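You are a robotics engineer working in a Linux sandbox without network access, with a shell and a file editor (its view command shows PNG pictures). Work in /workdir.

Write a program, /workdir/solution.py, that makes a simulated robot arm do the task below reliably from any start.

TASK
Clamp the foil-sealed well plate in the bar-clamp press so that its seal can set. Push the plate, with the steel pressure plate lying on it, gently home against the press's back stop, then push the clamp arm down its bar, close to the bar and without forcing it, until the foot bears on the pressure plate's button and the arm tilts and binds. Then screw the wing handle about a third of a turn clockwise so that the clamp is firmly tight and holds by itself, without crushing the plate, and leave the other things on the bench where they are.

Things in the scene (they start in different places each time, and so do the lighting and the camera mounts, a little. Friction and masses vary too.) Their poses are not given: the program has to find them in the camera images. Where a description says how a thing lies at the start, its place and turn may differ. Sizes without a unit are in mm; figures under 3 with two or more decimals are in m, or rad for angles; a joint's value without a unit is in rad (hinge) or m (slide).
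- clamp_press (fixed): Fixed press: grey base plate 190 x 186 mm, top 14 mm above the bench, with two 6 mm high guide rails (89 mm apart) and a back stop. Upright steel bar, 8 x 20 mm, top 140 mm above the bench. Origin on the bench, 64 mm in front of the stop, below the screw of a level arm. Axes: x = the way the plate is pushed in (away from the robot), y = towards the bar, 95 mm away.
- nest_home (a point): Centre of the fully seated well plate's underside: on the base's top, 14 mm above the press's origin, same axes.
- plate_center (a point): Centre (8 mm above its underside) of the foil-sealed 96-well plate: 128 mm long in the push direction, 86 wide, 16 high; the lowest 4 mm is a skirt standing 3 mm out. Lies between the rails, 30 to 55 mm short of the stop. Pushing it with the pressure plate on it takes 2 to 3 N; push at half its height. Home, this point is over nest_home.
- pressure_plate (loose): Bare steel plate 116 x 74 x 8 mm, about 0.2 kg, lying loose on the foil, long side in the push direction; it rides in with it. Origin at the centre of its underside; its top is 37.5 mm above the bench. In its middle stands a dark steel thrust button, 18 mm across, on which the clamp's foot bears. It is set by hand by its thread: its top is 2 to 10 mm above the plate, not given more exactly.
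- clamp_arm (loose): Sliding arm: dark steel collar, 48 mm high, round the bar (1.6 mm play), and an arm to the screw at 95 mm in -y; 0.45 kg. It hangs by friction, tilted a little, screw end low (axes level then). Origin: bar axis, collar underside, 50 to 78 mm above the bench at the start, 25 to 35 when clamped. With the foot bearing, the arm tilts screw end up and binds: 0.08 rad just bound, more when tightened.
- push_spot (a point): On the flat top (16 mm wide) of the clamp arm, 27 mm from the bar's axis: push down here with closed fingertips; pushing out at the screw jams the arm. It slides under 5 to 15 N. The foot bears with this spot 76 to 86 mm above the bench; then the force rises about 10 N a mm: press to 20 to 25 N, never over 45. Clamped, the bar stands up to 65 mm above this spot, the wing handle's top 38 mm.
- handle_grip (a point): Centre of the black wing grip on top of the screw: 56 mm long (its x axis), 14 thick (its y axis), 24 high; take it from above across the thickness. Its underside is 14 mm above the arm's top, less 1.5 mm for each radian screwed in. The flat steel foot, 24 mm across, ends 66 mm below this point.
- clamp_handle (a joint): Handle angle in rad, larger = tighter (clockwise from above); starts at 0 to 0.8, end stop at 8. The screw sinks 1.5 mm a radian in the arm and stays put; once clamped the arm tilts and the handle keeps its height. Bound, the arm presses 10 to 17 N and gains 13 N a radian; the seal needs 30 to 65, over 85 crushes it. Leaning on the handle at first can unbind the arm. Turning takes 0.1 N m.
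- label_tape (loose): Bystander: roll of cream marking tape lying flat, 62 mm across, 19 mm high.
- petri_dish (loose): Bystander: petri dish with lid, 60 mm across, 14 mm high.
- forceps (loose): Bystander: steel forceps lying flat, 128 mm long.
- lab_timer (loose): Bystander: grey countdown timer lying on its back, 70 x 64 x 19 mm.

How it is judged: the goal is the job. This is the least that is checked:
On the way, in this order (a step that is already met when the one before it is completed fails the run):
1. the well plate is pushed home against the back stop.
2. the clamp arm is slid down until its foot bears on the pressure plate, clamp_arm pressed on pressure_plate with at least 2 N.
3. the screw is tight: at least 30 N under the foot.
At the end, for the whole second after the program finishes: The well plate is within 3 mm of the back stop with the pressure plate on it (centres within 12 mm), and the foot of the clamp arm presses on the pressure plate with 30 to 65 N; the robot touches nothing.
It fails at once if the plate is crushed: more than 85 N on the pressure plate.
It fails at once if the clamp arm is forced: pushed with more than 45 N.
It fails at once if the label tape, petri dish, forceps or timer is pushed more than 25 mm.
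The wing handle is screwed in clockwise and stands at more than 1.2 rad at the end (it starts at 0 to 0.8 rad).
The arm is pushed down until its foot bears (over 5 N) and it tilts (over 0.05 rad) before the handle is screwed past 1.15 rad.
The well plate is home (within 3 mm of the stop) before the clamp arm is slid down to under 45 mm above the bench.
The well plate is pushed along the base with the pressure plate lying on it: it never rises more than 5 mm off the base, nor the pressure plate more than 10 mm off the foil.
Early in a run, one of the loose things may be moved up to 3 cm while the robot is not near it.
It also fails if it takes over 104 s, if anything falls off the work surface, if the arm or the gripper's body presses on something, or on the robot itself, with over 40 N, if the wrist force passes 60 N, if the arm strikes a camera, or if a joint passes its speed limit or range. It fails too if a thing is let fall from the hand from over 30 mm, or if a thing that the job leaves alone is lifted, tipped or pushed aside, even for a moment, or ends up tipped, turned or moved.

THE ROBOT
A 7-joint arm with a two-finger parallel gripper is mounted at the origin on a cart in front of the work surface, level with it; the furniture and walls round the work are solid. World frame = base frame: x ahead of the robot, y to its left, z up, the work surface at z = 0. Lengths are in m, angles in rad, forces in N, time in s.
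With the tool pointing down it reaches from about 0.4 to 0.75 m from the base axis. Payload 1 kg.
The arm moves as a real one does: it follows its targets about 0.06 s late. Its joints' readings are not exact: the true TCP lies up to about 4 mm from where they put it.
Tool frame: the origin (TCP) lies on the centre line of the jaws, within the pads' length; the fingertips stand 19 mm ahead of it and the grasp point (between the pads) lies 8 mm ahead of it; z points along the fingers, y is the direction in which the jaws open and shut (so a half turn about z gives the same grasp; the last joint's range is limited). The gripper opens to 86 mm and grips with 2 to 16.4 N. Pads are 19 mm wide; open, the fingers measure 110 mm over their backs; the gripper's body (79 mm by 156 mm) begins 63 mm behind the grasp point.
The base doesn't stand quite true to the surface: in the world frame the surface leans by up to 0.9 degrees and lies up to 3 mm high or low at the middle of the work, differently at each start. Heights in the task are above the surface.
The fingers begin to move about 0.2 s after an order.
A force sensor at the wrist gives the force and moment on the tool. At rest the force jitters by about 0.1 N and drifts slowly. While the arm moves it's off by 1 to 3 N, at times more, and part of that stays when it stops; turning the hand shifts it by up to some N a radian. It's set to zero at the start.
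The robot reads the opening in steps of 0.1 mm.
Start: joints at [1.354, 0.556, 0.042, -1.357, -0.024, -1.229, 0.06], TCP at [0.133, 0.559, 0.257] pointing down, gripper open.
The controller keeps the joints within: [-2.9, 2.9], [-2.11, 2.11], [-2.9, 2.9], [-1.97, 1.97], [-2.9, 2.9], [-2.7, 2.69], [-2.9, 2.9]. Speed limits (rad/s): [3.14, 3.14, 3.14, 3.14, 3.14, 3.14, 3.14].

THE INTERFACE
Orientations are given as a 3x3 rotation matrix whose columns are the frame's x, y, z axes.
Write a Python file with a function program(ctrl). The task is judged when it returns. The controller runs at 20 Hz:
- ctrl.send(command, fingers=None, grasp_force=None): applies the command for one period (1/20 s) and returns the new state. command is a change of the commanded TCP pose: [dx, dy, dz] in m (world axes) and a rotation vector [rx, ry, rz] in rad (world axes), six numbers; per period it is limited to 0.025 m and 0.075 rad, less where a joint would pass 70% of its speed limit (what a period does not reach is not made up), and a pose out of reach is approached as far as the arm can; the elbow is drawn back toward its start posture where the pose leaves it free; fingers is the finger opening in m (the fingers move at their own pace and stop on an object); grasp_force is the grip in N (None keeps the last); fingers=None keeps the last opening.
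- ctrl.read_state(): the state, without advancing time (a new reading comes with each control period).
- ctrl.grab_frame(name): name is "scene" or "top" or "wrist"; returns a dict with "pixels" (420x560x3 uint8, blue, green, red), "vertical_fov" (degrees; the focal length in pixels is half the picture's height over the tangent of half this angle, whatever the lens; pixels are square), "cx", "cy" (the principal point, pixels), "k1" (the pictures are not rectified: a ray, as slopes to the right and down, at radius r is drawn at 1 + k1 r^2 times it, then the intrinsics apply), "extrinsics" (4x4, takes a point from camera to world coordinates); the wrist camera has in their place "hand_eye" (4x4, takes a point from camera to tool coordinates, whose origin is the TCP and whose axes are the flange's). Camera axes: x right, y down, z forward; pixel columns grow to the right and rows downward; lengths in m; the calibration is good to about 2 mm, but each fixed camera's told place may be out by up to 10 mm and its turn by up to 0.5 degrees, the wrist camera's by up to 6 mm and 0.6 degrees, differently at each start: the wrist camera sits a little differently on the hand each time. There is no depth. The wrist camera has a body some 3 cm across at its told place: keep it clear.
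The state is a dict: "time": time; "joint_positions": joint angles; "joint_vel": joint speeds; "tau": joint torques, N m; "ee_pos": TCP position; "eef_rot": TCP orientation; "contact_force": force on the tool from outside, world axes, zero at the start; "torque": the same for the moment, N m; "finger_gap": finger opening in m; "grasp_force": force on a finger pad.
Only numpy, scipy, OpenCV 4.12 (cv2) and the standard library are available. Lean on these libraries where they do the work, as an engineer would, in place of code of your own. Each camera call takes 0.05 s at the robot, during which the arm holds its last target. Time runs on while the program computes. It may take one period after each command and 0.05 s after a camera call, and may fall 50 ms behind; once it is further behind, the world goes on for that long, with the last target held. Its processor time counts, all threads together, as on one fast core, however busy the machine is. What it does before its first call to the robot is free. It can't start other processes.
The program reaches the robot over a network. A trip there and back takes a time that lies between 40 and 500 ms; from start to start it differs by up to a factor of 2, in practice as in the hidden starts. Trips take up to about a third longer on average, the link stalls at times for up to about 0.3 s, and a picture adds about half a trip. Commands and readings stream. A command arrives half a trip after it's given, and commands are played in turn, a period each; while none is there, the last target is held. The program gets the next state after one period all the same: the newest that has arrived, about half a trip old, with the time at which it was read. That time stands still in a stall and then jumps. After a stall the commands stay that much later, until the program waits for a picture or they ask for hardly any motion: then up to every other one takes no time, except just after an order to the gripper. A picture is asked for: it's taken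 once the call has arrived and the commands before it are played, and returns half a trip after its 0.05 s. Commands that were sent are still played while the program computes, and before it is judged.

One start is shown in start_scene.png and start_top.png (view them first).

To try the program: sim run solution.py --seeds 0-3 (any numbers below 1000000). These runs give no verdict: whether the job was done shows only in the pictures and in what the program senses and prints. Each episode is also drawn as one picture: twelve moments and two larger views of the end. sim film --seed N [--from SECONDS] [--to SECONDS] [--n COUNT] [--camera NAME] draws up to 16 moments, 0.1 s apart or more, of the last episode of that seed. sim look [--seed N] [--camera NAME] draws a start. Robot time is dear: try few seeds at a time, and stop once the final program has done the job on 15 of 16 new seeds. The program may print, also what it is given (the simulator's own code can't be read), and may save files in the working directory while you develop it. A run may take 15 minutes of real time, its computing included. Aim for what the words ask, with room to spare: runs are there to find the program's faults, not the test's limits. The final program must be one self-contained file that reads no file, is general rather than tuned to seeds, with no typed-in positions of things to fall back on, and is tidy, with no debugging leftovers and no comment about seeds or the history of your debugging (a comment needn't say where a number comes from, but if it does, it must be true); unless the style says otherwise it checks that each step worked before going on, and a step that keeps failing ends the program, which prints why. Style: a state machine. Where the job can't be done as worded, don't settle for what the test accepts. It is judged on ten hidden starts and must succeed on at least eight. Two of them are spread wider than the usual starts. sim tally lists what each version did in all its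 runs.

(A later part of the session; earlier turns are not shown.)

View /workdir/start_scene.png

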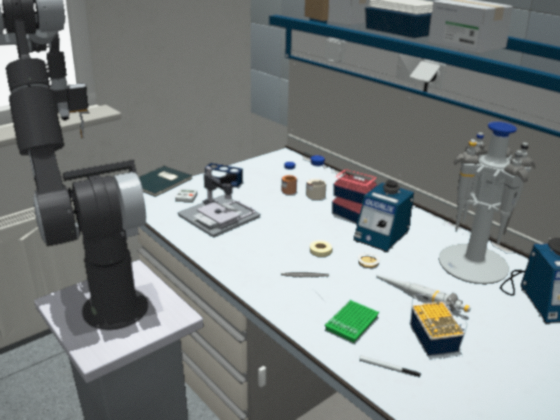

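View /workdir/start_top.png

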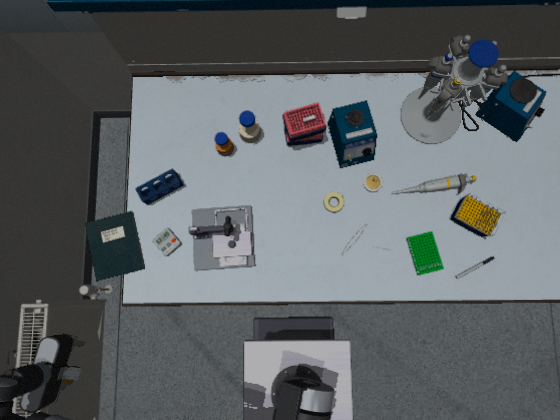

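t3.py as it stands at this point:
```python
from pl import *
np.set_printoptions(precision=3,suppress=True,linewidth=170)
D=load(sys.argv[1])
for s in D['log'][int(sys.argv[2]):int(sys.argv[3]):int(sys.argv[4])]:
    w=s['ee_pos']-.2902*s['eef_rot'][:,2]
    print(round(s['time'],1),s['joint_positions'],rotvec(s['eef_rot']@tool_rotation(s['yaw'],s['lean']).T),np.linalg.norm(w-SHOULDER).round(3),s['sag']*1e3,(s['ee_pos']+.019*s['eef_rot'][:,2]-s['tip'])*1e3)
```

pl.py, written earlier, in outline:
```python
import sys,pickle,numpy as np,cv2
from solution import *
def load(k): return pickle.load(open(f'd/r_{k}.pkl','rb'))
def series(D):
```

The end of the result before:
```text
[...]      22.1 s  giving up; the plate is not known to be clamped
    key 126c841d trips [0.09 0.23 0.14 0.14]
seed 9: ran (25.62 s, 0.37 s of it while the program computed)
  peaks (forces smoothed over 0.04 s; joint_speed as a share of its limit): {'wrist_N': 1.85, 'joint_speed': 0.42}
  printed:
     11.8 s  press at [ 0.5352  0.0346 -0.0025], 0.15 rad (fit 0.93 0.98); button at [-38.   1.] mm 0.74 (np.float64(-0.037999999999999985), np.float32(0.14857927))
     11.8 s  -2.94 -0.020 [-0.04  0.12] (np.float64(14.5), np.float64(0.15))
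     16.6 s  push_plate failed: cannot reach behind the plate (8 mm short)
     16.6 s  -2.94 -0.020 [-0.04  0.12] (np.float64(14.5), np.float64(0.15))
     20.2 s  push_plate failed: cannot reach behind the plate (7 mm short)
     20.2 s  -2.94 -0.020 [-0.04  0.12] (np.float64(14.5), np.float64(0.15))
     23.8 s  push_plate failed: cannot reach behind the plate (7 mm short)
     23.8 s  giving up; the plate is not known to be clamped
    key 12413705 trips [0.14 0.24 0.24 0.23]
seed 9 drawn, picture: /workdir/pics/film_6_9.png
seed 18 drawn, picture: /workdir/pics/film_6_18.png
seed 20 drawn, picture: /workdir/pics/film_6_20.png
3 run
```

```bash
cd /workdir; python3 t3.py 12413705 240 330 4; python3 t3.py 10117eb7 230 480 20; python3 pl.py 10117eb7 28 66 m2.png
cat > sh.py <<'E'
from pl import *
ims=[]
for k in sys.argv[1:]:
    D=load(k);im=[np.uint8(255*(f['pixels']/255.)**.6) for n,f,i in D['fr'] if n=='wrist']
    ims+=im
while len(ims)%3: ims.append(ims[0]*0)
cv2.imwrite('m.png',np.vstack([np.hstack(ims[i:i+3]) for i in range(0,len(ims),3)]))
E
python3 sh.py 10117eb7 126c841d
```

View /workdir/m.png

View /workdir/m2.png

```text
14.0 [ 0.361  0.477 -0.417 -1.738  0.195 -1.04   2.664] [-0.001  0.009 -0.001] 0.494 [0. 0. 0.] [ 2.856  0.684 52.326]
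14.2 [ 0.347  0.495 -0.399 -1.768  0.197 -0.987  2.661] [-0.003  0.005 -0.001] 0.486 [0. 0. 0.] [ 3.673 -0.195 74.781]
14.4 [ 0.328  0.545 -0.376 -1.812  0.22  -0.895  2.641] [-0.003  0.006 -0.   ] 0.472 [0. 0. 0.] [ 3.807  0.092 74.357]
14.5 [ 0.311  0.596 -0.356 -1.845  0.245 -0.814  2.619] [-0.003  0.007  0.   ] 0.462 [0. 0. 0.] [ 3.672  0.14  61.436]
14.8 [ 0.288  0.665 -0.328 -1.877  0.278 -0.716  2.589] [-0.003  0.009  0.   ] 0.451 [0. 0. 0.] [ 3.014 -0.173 24.702]
15.0 [ 0.279  0.693 -0.317 -1.887  0.294 -0.68   2.577] [-0.002  0.011 -0.001] 0.448 [0. 0. 0.] [2.13  0.066 8.991]
15.2 [ 0.279  0.696 -0.316 -1.888  0.297 -0.676  2.574] [-0.002  0.011 -0.001] 0.448 [0. 0. 0.] [2.188 0.272 7.351]
15.3 [ 0.279  0.696 -0.316 -1.889  0.297 -0.676  2.574] [-0.002  0.011 -0.001] 0.448 [0. 0. 0.] [1.957 0.357 7.16 ]
15.6 [ 0.279  0.697 -0.316 -1.889  0.297 -0.676  2.574] [-0.002  0.012 -0.001] 0.448 [0. 0. 0.] [ 1.487  0.273 -0.185]
15.7 [ 0.279  0.697 -0.316 -1.889  0.297 -0.676  2.574] [-0.002  0.013 -0.001] 0.448 [0. 0. 0.] [  1.014   0.025 -24.221]
16.0 [ 0.287  0.674 -0.326 -1.883  0.287 -0.718  2.585] [ 0.001  0.025 -0.003] 0.449 [0. 0. 0.] [ -4.059   0.666 -48.857]
16.2 [ 0.308  0.617 -0.353 -1.857  0.263 -0.792  2.605] [ 0.001  0.016 -0.002] 0.457 [0. 0. 0.] [ -1.434   0.451 -55.109]
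16.3 [ 0.326  0.565 -0.375 -1.824  0.236 -0.877  2.628] [ 0.001  0.018 -0.002] 0.468 [0. 0. 0.] [ -1.727   0.489 -50.323]
16.6 [ 0.344  0.505 -0.394 -1.777  0.206 -0.979  2.656] [ 0.001  0.016 -0.002] 0.483 [0. 0. 0.] [ -1.077   0.722 -20.89 ]
16.8 [ 0.348  0.473 -0.397 -1.748  0.185 -1.035  2.674] [ 0.     0.015 -0.002] 0.493 [0. 0. 0.] [-0.215  0.424  0.714]
16.9 [ 0.347  0.464 -0.396 -1.741  0.176 -1.048  2.682] [-0.003  0.013 -0.004] 0.495 [0. 0. 0.] [ 0.257 -0.942  6.754]
17.1 [ 0.344  0.462 -0.387 -1.741  0.172 -1.048  2.686] [-0.002  0.013 -0.   ] 0.496 [0. 0. 0.] [ 0.97   0.954 10.39 ]
17.3 [ 0.336  0.459 -0.376 -1.741  0.166 -1.048  2.691] [-0.002  0.012 -0.   ] 0.497 [0. 0. 0.] [ 2.312  0.881 30.551]
17.6 [ 0.328  0.459 -0.365 -1.752  0.165 -1.026  2.692] [-0.001  0.003 -0.001] 0.494 [0. 0. 0.] [ 4.717  0.888 61.267]
17.7 [ 0.318  0.483 -0.354 -1.781  0.171 -0.976  2.685] [-0.003  0.005 -0.001] 0.485 [0. 0. 0.] [ 4.203  0.382 82.119]
17.9 [ 0.3    0.541 -0.333 -1.828  0.196 -0.873  2.662] [-0.003  0.006  0.   ] 0.47 [0. 0. 0.] [ 4.47   0.474 74.233]
18.2 [ 0.278  0.615 -0.309 -1.87   0.229 -0.761  2.633] [-0.003  0.008  0.   ] 0.457 [0. 0. 0.] [ 4.025  0.335 44.487]
18.4 [ 0.265  0.664 -0.292 -1.889  0.252 -0.696  2.613] [-0.003  0.009  0.001] 0.451 [0. 0. 0.] [ 3.554  0.177 19.101]
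13.7 [ 0.39   0.406 -0.443 -1.866  0.222 -1.023  2.635] [ 0.002 -0.001 -0.   ] 0.451 [0. 0. 0.] [ 1.292 -0.617 31.271]
14.7 [ 0.385  0.719 -0.487 -1.958  0.529 -0.71   2.343] [0.003 0.002 0.002] 0.406 [0. 0. 0.] [1.681 0.8   8.391]
15.6 [ 0.392  0.745 -0.503 -1.961  0.57  -0.696  2.305] [ 0.001 -0.001 -0.   ] 0.402 [-1.179 -0.092 -0.325] [ 0.445 -0.364  2.954]
16.6 [ 0.388  0.797 -0.506 -1.961  0.635 -0.667  2.246] [0.001 0.001 0.   ] 0.4 [-1.179 -0.092 -0.325] [-0.233 -0.283  0.106]
17.7 [ 0.387  0.797 -0.506 -1.962  0.639 -0.655  2.242] [ 0.003  0.015 -0.002] 0.399 [-1.179 -0.092 -0.325] [-4.939 -0.551 -0.504]
18.7 [ 0.384  0.79  -0.501 -1.963  0.652 -0.621  2.232] [ 0.005  0.017 -0.001] 0.399 [-1.179 -0.092 -0.325] [-5.87   0.474 -0.387]
19.6 [ 0.38   0.785 -0.495 -1.96   0.666 -0.584  2.22 ] [ 0.005  0.014 -0.   ] 0.399 [-1.179 -0.092 -0.325] [-4.229  0.554 -0.086]
20.7 [ 0.375  0.781 -0.489 -1.961  0.68  -0.551  2.208] [0.003 0.004 0.   ] 0.399 [-1.179 -0.092 -0.325] [-1.09  -0.065 -0.067]
21.7 [ 0.374  0.78  -0.488 -1.96   0.685 -0.541  2.204] [0.003 0.005 0.   ] 0.399 [-1.179 -0.092 -0.325] [-1.35  -0.016 -0.067]
22.7 [ 0.372  0.779 -0.486 -1.961  0.689 -0.533  2.2  ] [ 0.003  0.003 -0.   ] 0.399 [-1.179 -0.092 -0.325] [-2.141  0.157 -0.163]
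23.7 [ 0.371  0.779 -0.485 -1.958  0.689 -0.537  2.2  ] [ 0.004 -0.003  0.   ] 0.4 [-1.179 -0.092 -0.325] [ 0.358  0.536 -0.504]
24.7 [ 0.409  0.767 -0.537 -1.951  0.653 -0.627  2.235] [-0.     0.01  -0.001] 0.401 [-1.179 -0.092 -0.325] [ -3.216  -1.025 -54.196]
25.7 [ 0.584  0.548 -0.758 -1.801  0.447 -0.988  2.434] [ 0.002  0.004 -0.008] 0.449 [-1.179 -0.092 -0.325] [-4.845 -1.754 -2.952]
```

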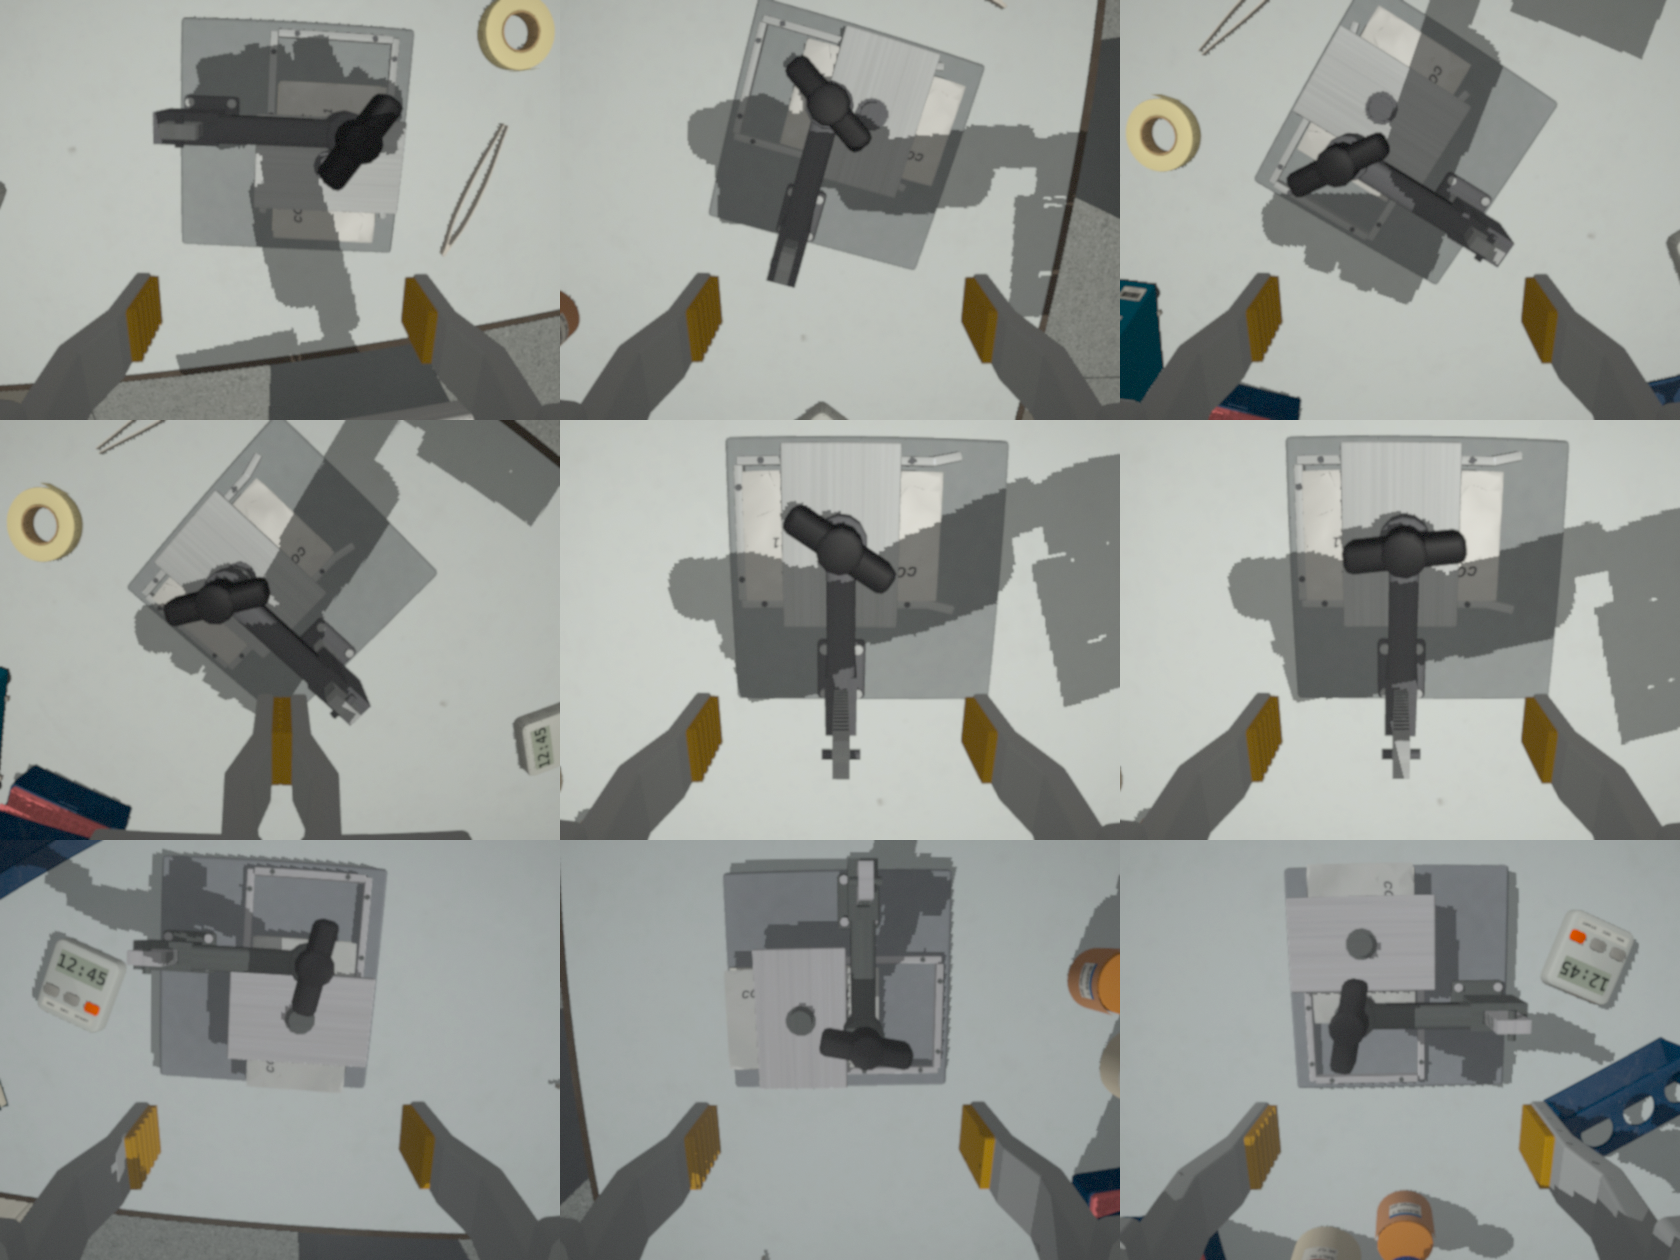

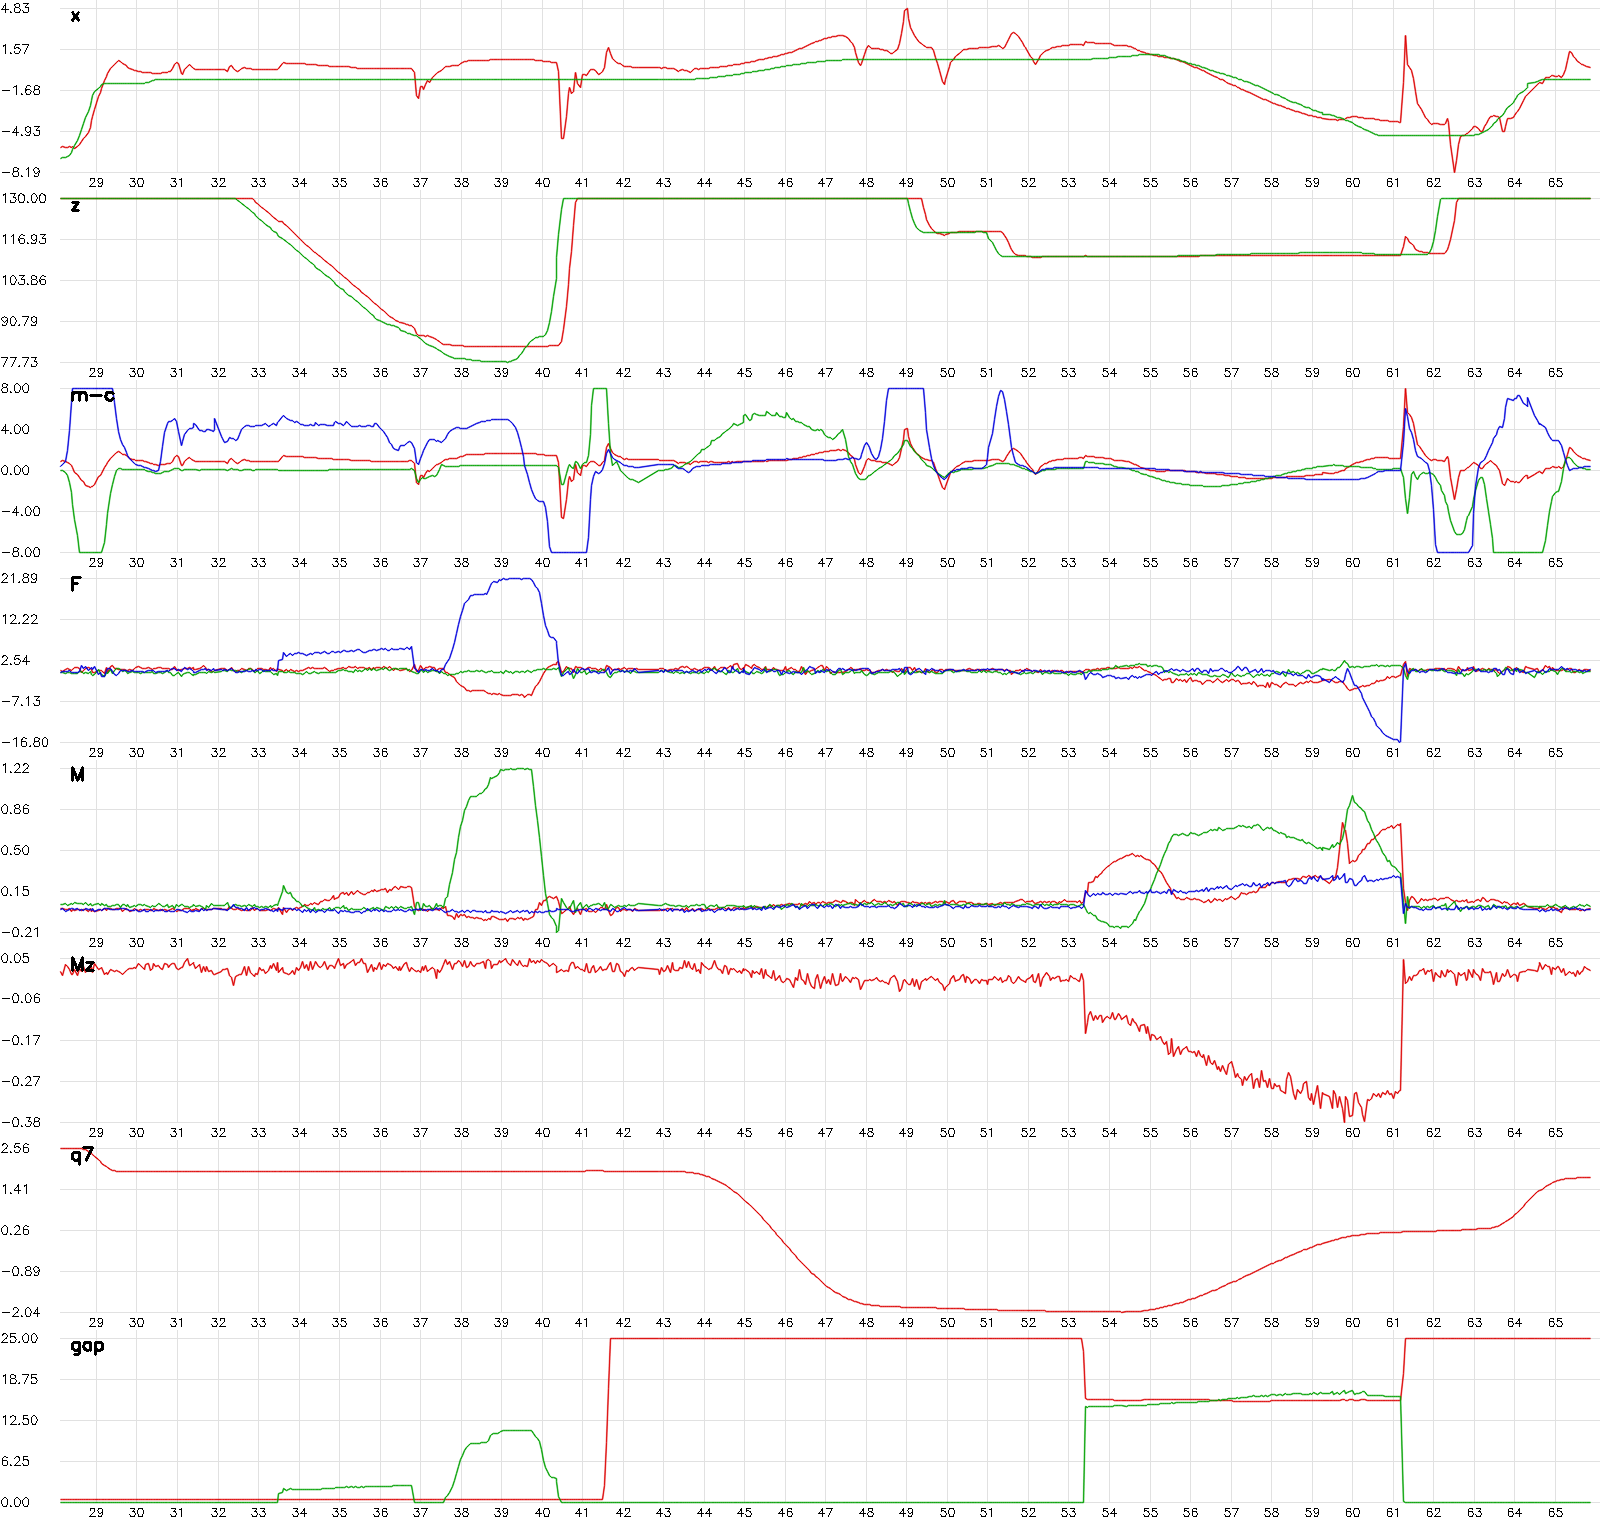

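```bash
cd /workdir; python3 t3.py 12413705 185 240 3; python3 t3.py 126c841d 175 260 5
cat > t4.py <<'E'
from pl import *
ims=[]
for a in sys.argv[1:]:
  k,h=a.split(':');D=load(k);h=float(h)*MM
  for n,f,i in D['fr'][5:-1][:2]:
    s=D['log'][i];v=View(f,pose(s['ee_pos'],s['eef_rot']),s['finger_gap'])
    c=register(v,D['press'],D['mount']);p,a,q=find_handle(v,c,h,.08,np.arange(-.4,2.75,.05));print(k,np.round(p/MM,1),round(a,2),round(q,2))
    im=np.uint8(255*(f['pixels']/255.)**.5);u=np.int32(v.project(c,p))-85
    im=cv2.resize(im[u[1]:u[1]+170,u[0]:u[0]+170],None,fx=4,fy=4,interpolation=cv2.INTER_CUBIC)
    for w in v.project(c,apply(handle_frame(p,a,.08),WING_POINTS[0])): cv2.circle(im,tuple(np.int32(((w-u+.5)*4-.5).round())),2,(0,0,255),-1)
    ims.append(im)
cv2.imwrite('m.png',np.vstack([np.hstack(ims[i:i+2]) for i in range(0,len(ims),2)]))
E
python3 t4.py 12fd040a:108 10117eb7:111
```

View /workdir/m.png

```text
10.7 [ 0.383  0.608 -0.352 -1.337  0.21  -1.244  2.7  ] [-0.     0.011  0.106] 0.612 [0. 0. 0.] [-2.5    2.285  7.439]
10.8 [ 0.383  0.615 -0.362 -1.329  0.218 -1.248  2.762] [0.    0.011 0.035] 0.613 [0. 0. 0.] [-0.701  0.186  7.398]
10.9 [ 0.385  0.621 -0.373 -1.322  0.226 -1.251  2.786] [-0.     0.011  0.004] 0.614 [0. 0. 0.] [ 0.604 -0.757  7.433]
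11.1 [ 0.389  0.626 -0.378 -1.318  0.229 -1.253  2.79 ] [-0.001  0.012 -0.001] 0.615 [0. 0. 0.] [1.147 0.026 6.862]
11.2 [ 0.39   0.627 -0.379 -1.317  0.23  -1.253  2.79 ] [-0.001  0.012 -0.001] 0.615 [0. 0. 0.] [1.338 0.346 6.765]
11.4 [ 0.391  0.627 -0.38  -1.317  0.23  -1.253  2.79 ] [-0.002  0.012 -0.001] 0.615 [0. 0. 0.] [1.422 0.5   6.711]
12.1 [ 0.391  0.627 -0.38  -1.316  0.231 -1.253  2.79 ] [-0.002  0.012 -0.001] 0.615 [0. 0. 0.] [1.896 0.717 6.904]
12.2 [ 0.391  0.627 -0.38  -1.316  0.231 -1.253  2.79 ] [-0.001  0.01  -0.001] 0.615 [0. 0. 0.] [6.78  3.622 8.698]
12.4 [ 0.391  0.627 -0.38  -1.316  0.231 -1.253  2.79 ] [ 0.001  0.004 -0.001] 0.615 [0. 0. 0.] [19.376 11.1   13.329]
12.6 [ 0.392  0.627 -0.383 -1.32   0.231 -1.25   2.788] [ 0.002 -0.007 -0.   ] 0.614 [0. 0. 0.] [38.757 21.724 19.978]
12.7 [ 0.394  0.618 -0.39  -1.361  0.232 -1.232  2.775] [ 0.003 -0.006  0.   ] 0.603 [0. 0. 0.] [50.651 30.038 21.713]
12.8 [ 0.398  0.595 -0.405 -1.419  0.232 -1.205  2.755] [ 0.004 -0.012 -0.001] 0.587 [0. 0. 0.] [58.462 33.909 25.887]
13.0 [ 0.4    0.571 -0.42  -1.488  0.232 -1.173  2.731] [ 0.005 -0.012 -0.001] 0.567 [0. 0. 0.] [58.019 33.855 26.05 ]
13.2 [ 0.4    0.54  -0.436 -1.577  0.232 -1.13   2.7  ] [ 0.006 -0.006 -0.003] 0.541 [0. 0. 0.] [43.179 26.301 20.987]
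13.3 [ 0.399  0.514 -0.444 -1.65   0.226 -1.094  2.676] [0.005 0.002 0.001] 0.519 [0. 0. 0.] [25.092 17.72  14.656]
13.5 [ 0.391  0.496 -0.446 -1.697  0.218 -1.069  2.662] [0.002 0.009 0.   ] 0.505 [0. 0. 0.] [10.388  8.549  9.601]
13.6 [ 0.381  0.486 -0.446 -1.72   0.209 -1.057  2.658] [-0.003  0.011 -0.005] 0.498 [0. 0. 0.] [ 3.18   0.72  11.745]
13.7 [ 0.373  0.48  -0.436 -1.728  0.202 -1.053  2.658] [-0.002  0.011 -0.002] 0.496 [0. 0. 0.] [ 1.914 -0.307 24.064]
13.9 [ 0.364  0.477 -0.421 -1.733  0.195 -1.046  2.664] [-0.002  0.01  -0.001] 0.496 [0. 0. 0.] [ 2.702  0.378 44.882]
9.8 [ 0.212  0.536  0.329 -1.377 -0.167 -1.267 -2.612] [0.001 0.012 0.   ] 0.648 [0. 0. 0.] [1.414 0.135 6.72 ]
10.1 [ 0.227  0.539  0.307 -1.371 -0.155 -1.267 -2.621] [0.002 0.012 0.   ] 0.648 [0. 0. 0.] [1.073 0.526 6.74 ]
10.7 [ 0.246  0.542  0.277 -1.362 -0.141 -1.267 -2.633] [ 0.002  0.012 -0.   ] 0.648 [0. 0. 0.] [0.949 0.55  6.87 ]
11.0 [ 0.25   0.543  0.27  -1.362 -0.137 -1.267 -2.636] [ 0.003  0.014 -0.001] 0.648 [0. 0. 0.] [10.595  2.496  9.796]
11.2 [ 0.266  0.527  0.244 -1.413 -0.121 -1.231 -2.64 ] [ 0.004  0.02  -0.002] 0.634 [0. 0. 0.] [31.594  7.231 13.065]
11.5 [ 0.3    0.463  0.201 -1.555 -0.094 -1.144 -2.641] [ 0.005  0.018 -0.001] 0.594 [0. 0. 0.] [41.457  9.809 17.757]
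11.7 [ 0.345  0.392  0.157 -1.716 -0.07  -1.048 -2.64 ] [0.004 0.016 0.003] 0.545 [0. 0. 0.] [33.595  8.36  16.306]
12.0 [ 0.389  0.344  0.122 -1.831 -0.055 -0.977 -2.633] [0.003 0.015 0.004] 0.508 [0. 0. 0.] [12.533  3.865 10.142]
12.2 [ 0.414  0.33   0.097 -1.865 -0.046 -0.954 -2.631] [ 0.002  0.012 -0.   ] 0.495 [0. 0. 0.] [1.622 1.049 8.522]
12.5 [ 0.425  0.331  0.082 -1.867 -0.041 -0.943 -2.636] [ 0.006  0.004 -0.001] 0.494 [0. 0. 0.] [ 2.436  1.378 29.752]
12.7 [ 0.443  0.374  0.059 -1.896 -0.036 -0.873 -2.642] [ 0.005  0.008 -0.001] 0.483 [0. 0. 0.] [ 1.602  1.423 48.195]
12.9 [ 0.478  0.459  0.011 -1.934 -0.016 -0.751 -2.664] [ 0.004  0.009 -0.   ] 0.467 [0. 0. 0.] [ 1.646  1.618 50.219]
13.2 [ 0.528  0.567 -0.058 -1.95   0.043 -0.63  -2.72 ] [0.003 0.011 0.   ] 0.454 [0. 0. 0.] [ 1.45   1.713 28.636]
13.4 [ 0.546  0.62  -0.085 -1.954  0.08  -0.577 -2.754] [0.002 0.013 0.   ] 0.45 [0. 0. 0.] [1.2   1.116 9.381]
13.7 [ 0.548  0.626 -0.088 -1.954  0.085 -0.569 -2.759] [ 0.003  0.011 -0.   ] 0.449 [0. 0. 0.] [1.469 0.816 6.934]
14.0 [ 0.548  0.626 -0.088 -1.955  0.085 -0.569 -2.759] [ 0.003  0.012 -0.   ] 0.449 [0. 0. 0.] [1.262 0.678 5.206]
14.2 [ 0.549  0.626 -0.089 -1.955  0.085 -0.575 -2.759] [-0.     0.017 -0.   ] 0.449 [0. 0. 0.] [ -0.162  -0.349 -16.217]
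12fd040a [  1.    1.9 107.6] 0.69 1.0
12fd040a [1.000e-01 3.100e+00 1.076e+02] 2.6 1.0
10117eb7 [  1.2   0.2 119.5] 0.59 0.81
10117eb7 [ -0.8   2.7 113.2] -0.12 0.69
```

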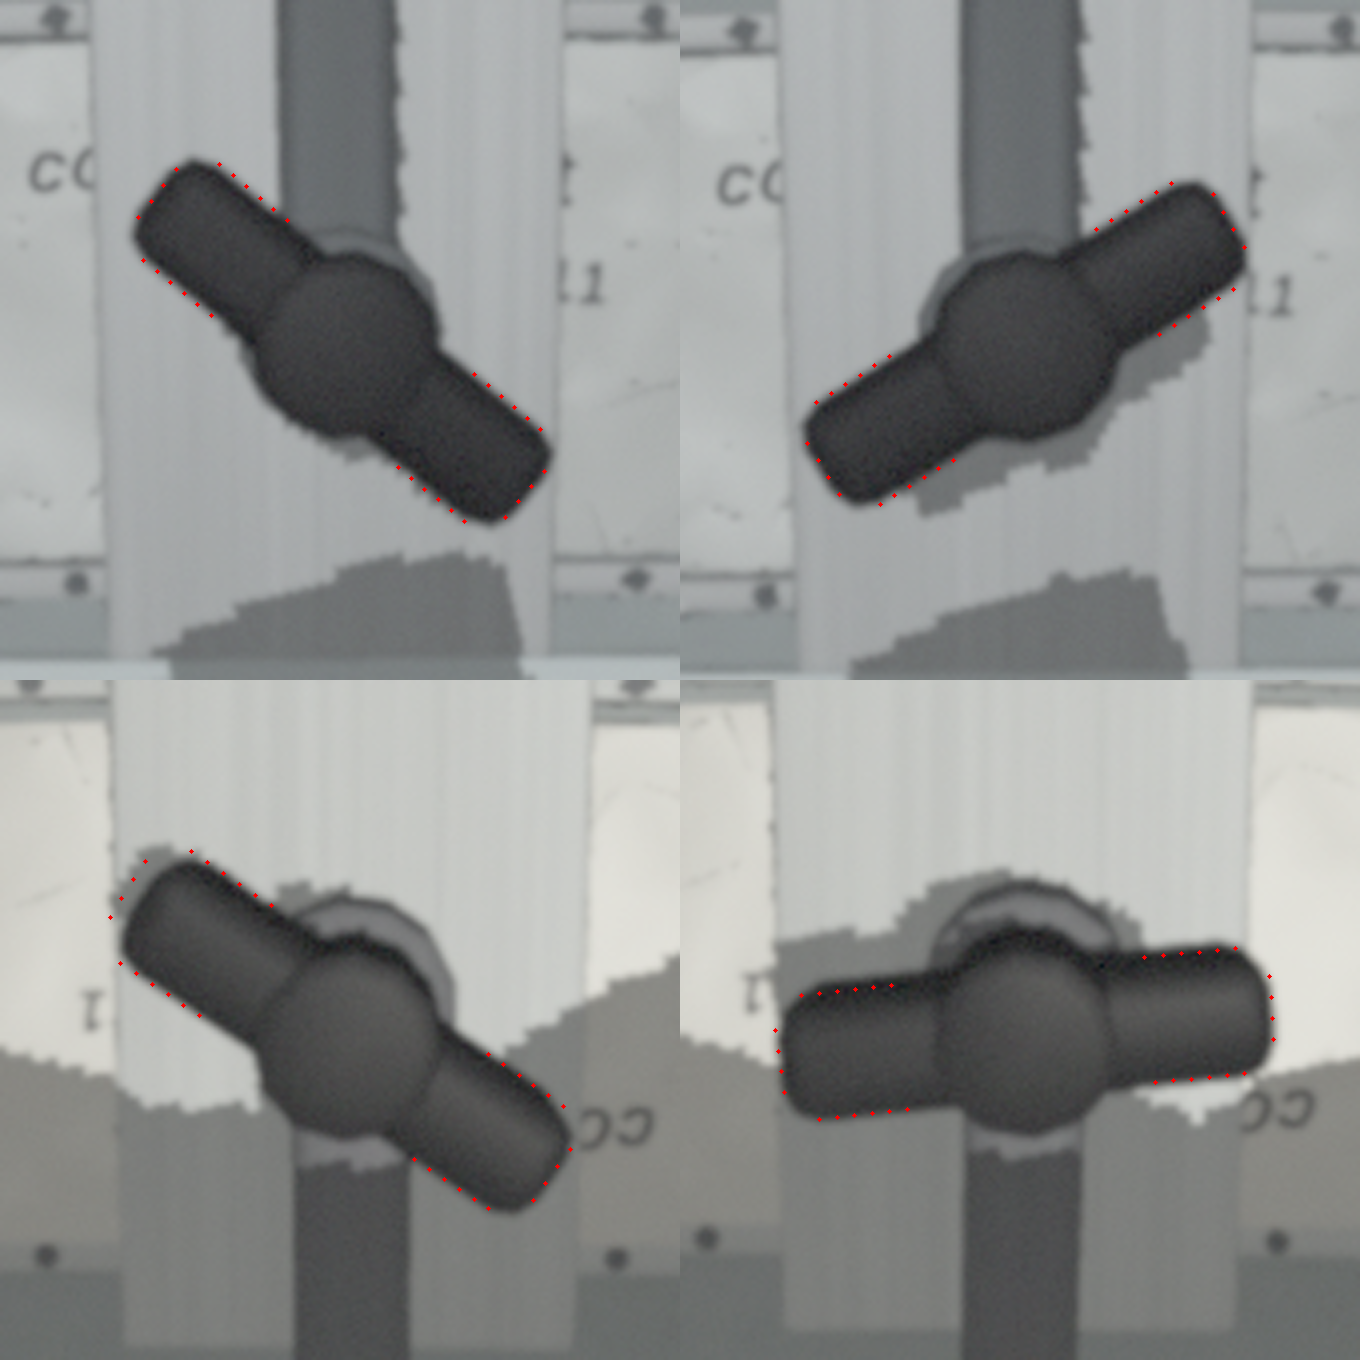

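```bash
cd /workdir; python3 t3.py 12413705 0 130 5; python3 t3.py 10117eb7 0 100 8
```

```text
0.3 [ 1.354  0.566  0.044 -1.357 -0.022 -1.229  0.06 ] [-0.009  0.005 -0.   ] 0.633 [0. 0. 0.] [0.412 0.475 0.872]
0.7 [ 1.357  0.556  0.041 -1.364 -0.022 -1.211  0.06 ] [ 0.01  -0.     0.006] 0.631 [0. 0. 0.] [-1.301  5.541  4.094]
1.0 [ 1.357  0.549  0.038 -1.371 -0.023 -1.21   0.061] [ 0.011 -0.004  0.036] 0.63 [0. 0. 0.] [-9.553 16.609  5.971]
1.2 [ 1.354  0.535  0.026 -1.395 -0.02  -1.199  0.064] [ 0.011 -0.008  0.095] 0.623 [0. 0. 0.] [-27.794  38.996   6.536]
1.5 [ 1.325  0.496 -0.011 -1.463  0.001 -1.17   0.069] [ 0.01  -0.008  0.138] 0.603 [0. 0. 0.] [-40.759  58.476   6.649]
1.7 [ 1.278  0.445 -0.063 -1.549  0.025 -1.135  0.07 ] [ 0.01  -0.01   0.186] 0.576 [0. 0. 0.] [-55.246  78.883   7.003]
2.0 [ 1.196  0.389 -0.134 -1.644  0.052 -1.099  0.062] [ 0.009 -0.012  0.207] 0.544 [0. 0. 0.] [-62.389  88.801   7.521]
2.2 [ 1.086  0.352 -0.204 -1.705  0.075 -1.077  0.033] [ 0.008 -0.014  0.226] 0.521 [0. 0. 0.] [-68.094  96.538   7.868]
2.5 [ 0.925  0.343 -0.277 -1.726  0.101 -1.069 -0.021] [ 0.006 -0.017  0.198] 0.509 [0. 0. 0.] [-59.928  84.909   8.647]
2.7 [ 0.771  0.359 -0.321 -1.708  0.126 -1.075 -0.07 ] [ 0.007 -0.018  0.177] 0.511 [0. 0. 0.] [-56.078  75.003   9.263]
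3.0 [ 0.601  0.404 -0.338 -1.648  0.147 -1.096 -0.106] [ 0.004 -0.018  0.116] 0.528 [0. 0. 0.] [-37.746  49.898   9.244]
3.2 [ 0.478  0.443 -0.338 -1.589  0.155 -1.118 -0.115] [-0.    -0.019  0.056] 0.545 [0. 0. 0.] [-21.071  24.087   9.837]
3.5 [ 0.408  0.466 -0.323 -1.551  0.155 -1.132 -0.113] [-0.    -0.018  0.017] 0.557 [0. 0. 0.] [-8.208  7.057  9.806]
3.7 [ 0.369  0.479 -0.294 -1.531  0.147 -1.14  -0.102] [ 0.    -0.013 -0.002] 0.564 [0. 0. 0.] [0.895 0.635 7.17 ]
4.0 [ 0.355  0.479 -0.272 -1.531  0.134 -1.14  -0.093] [-0.001 -0.011 -0.001] 0.566 [0. 0. 0.] [2.611 0.94  5.708]
4.2 [ 0.343  0.473 -0.254 -1.534  0.123 -1.14  -0.084] [-0.002 -0.011 -0.   ] 0.566 [0. 0. 0.] [2.969 0.767 6.323]
4.5 [ 0.33   0.464 -0.234 -1.542  0.112 -1.137 -0.075] [-0.001 -0.012 -0.001] 0.565 [0. 0. 0.] [2.176 0.431 6.783]
5.2 [ 0.311  0.454 -0.205 -1.551  0.096 -1.134 -0.062] [-0.001 -0.013 -0.001] 0.565 [0. 0. 0.] [2.    0.326 6.841]
5.5 [ 0.309  0.454 -0.201 -1.552  0.094 -1.134 -0.061] [-0.001 -0.012  0.038] 0.565 [0. 0. 0.] [ 1.64  -0.388  6.614]
5.7 [ 0.304  0.452 -0.193 -1.553  0.089 -1.133 -0.024] [-0.002 -0.012  0.161] 0.565 [0. 0. 0.] [ 0.448 -3.052  6.73 ]
6.0 [ 0.312  0.452 -0.197 -1.553  0.09  -1.133  0.096] [-0.004 -0.012  0.318] 0.565 [0. 0. 0.] [-2.422 -6.451  7.049]
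6.2 [ 0.341  0.465 -0.23  -1.536  0.106 -1.14   0.321] [-0.007 -0.013  0.424] 0.568 [0. 0. 0.] [-3.191 -9.387  8.108]
6.5 [ 0.385  0.491 -0.28  -1.508  0.133 -1.152  0.649] [-0.01  -0.01   0.408] 0.572 [0. 0. 0.] [-3.099 -9.04   7.871]
6.7 [ 0.422  0.515 -0.324 -1.482  0.16  -1.166  0.961] [-0.01  -0.006  0.317] 0.576 [0. 0. 0.] [-2.366 -7.055  7.605]
7.0 [ 0.445  0.534 -0.352 -1.461  0.179 -1.177  1.224] [-0.011 -0.003  0.153] 0.58 [0. 0. 0.] [-0.998 -3.627  7.38 ]
7.2 [ 0.449  0.538 -0.355 -1.454  0.182 -1.182  1.358] [-0.011 -0.002  0.033] 0.581 [0. 0. 0.] [-0.077 -1.907  7.546]
0.3 [ 1.353  0.556  0.044 -1.357 -0.022 -1.229  0.06 ] [0.    0.003 0.   ] 0.633 [0. 0. 0.] [-0.229  0.155  0.088]
0.9 [ 1.353  0.556  0.043 -1.357 -0.024 -1.229  0.062] [-0.    -0.     0.027] 0.633 [0. 0. 0.] [-5.064  9.473  0.276]
1.3 [ 1.35   0.531  0.019 -1.4   -0.014 -1.208  0.078] [ 0.001 -0.004  0.131] 0.621 [0. 0. 0.] [-27.62   44.549   1.192]
1.7 [ 1.31   0.46  -0.054 -1.528  0.024 -1.153  0.121] [ 0.    -0.002  0.249] 0.582 [0. 0. 0.] [-52.018  85.737   1.352]
2.1 [ 1.201  0.356 -0.189 -1.705  0.071 -1.084  0.173] [ 0.001 -0.005  0.292] 0.522 [0. 0. 0.] [-59.642 100.789   2.759]
2.3 [ 1.122  0.324 -0.257 -1.761  0.09  -1.064  0.181] [ 0.001 -0.005  0.467] 0.5 [0. 0. 0.] [-95.943 161.169   3.432]
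2.9 [ 0.865  0.322 -0.4   -1.794  0.144 -1.05   0.147] [ 0.002 -0.003  0.314] 0.48 [0. 0. 0.] [-66.909 107.957   2.471]
3.3 [ 0.65   0.379 -0.449 -1.734  0.186 -1.066  0.117] [ 0.002 -0.004  0.164] 0.494 [0. 0. 0.] [-34.919  57.242   1.671]
3.7 [ 0.49   0.421 -0.44  -1.674  0.198 -1.087  0.125] [ 0.001 -0.004  0.017] 0.513 [0. 0. 0.] [-4.424  6.103  1.533]
4.1 [ 0.447  0.424 -0.399 -1.668  0.178 -1.089  0.146] [-0.003  0.003  0.   ] 0.518 [0. 0. 0.] [ 1.291  0.456 -1.053]
4.5 [ 0.42   0.407 -0.36  -1.677  0.155 -1.086  0.164] [-0.003  0.     0.   ] 0.517 [0. 0. 0.] [ 1.296 -0.067  0.35 ]
5.6 [ 0.382  0.388 -0.304 -1.692  0.126 -1.081  0.19 ] [-0.002 -0.     0.002] 0.517 [0. 0. 0.] [ 0.804 -0.259  0.312]
6.0 [ 0.374  0.385 -0.293 -1.694  0.12  -1.08   0.213] [-0.002  0.     0.162] 0.517 [0. 0. 0.] [-2.418 -2.18   0.253]
```

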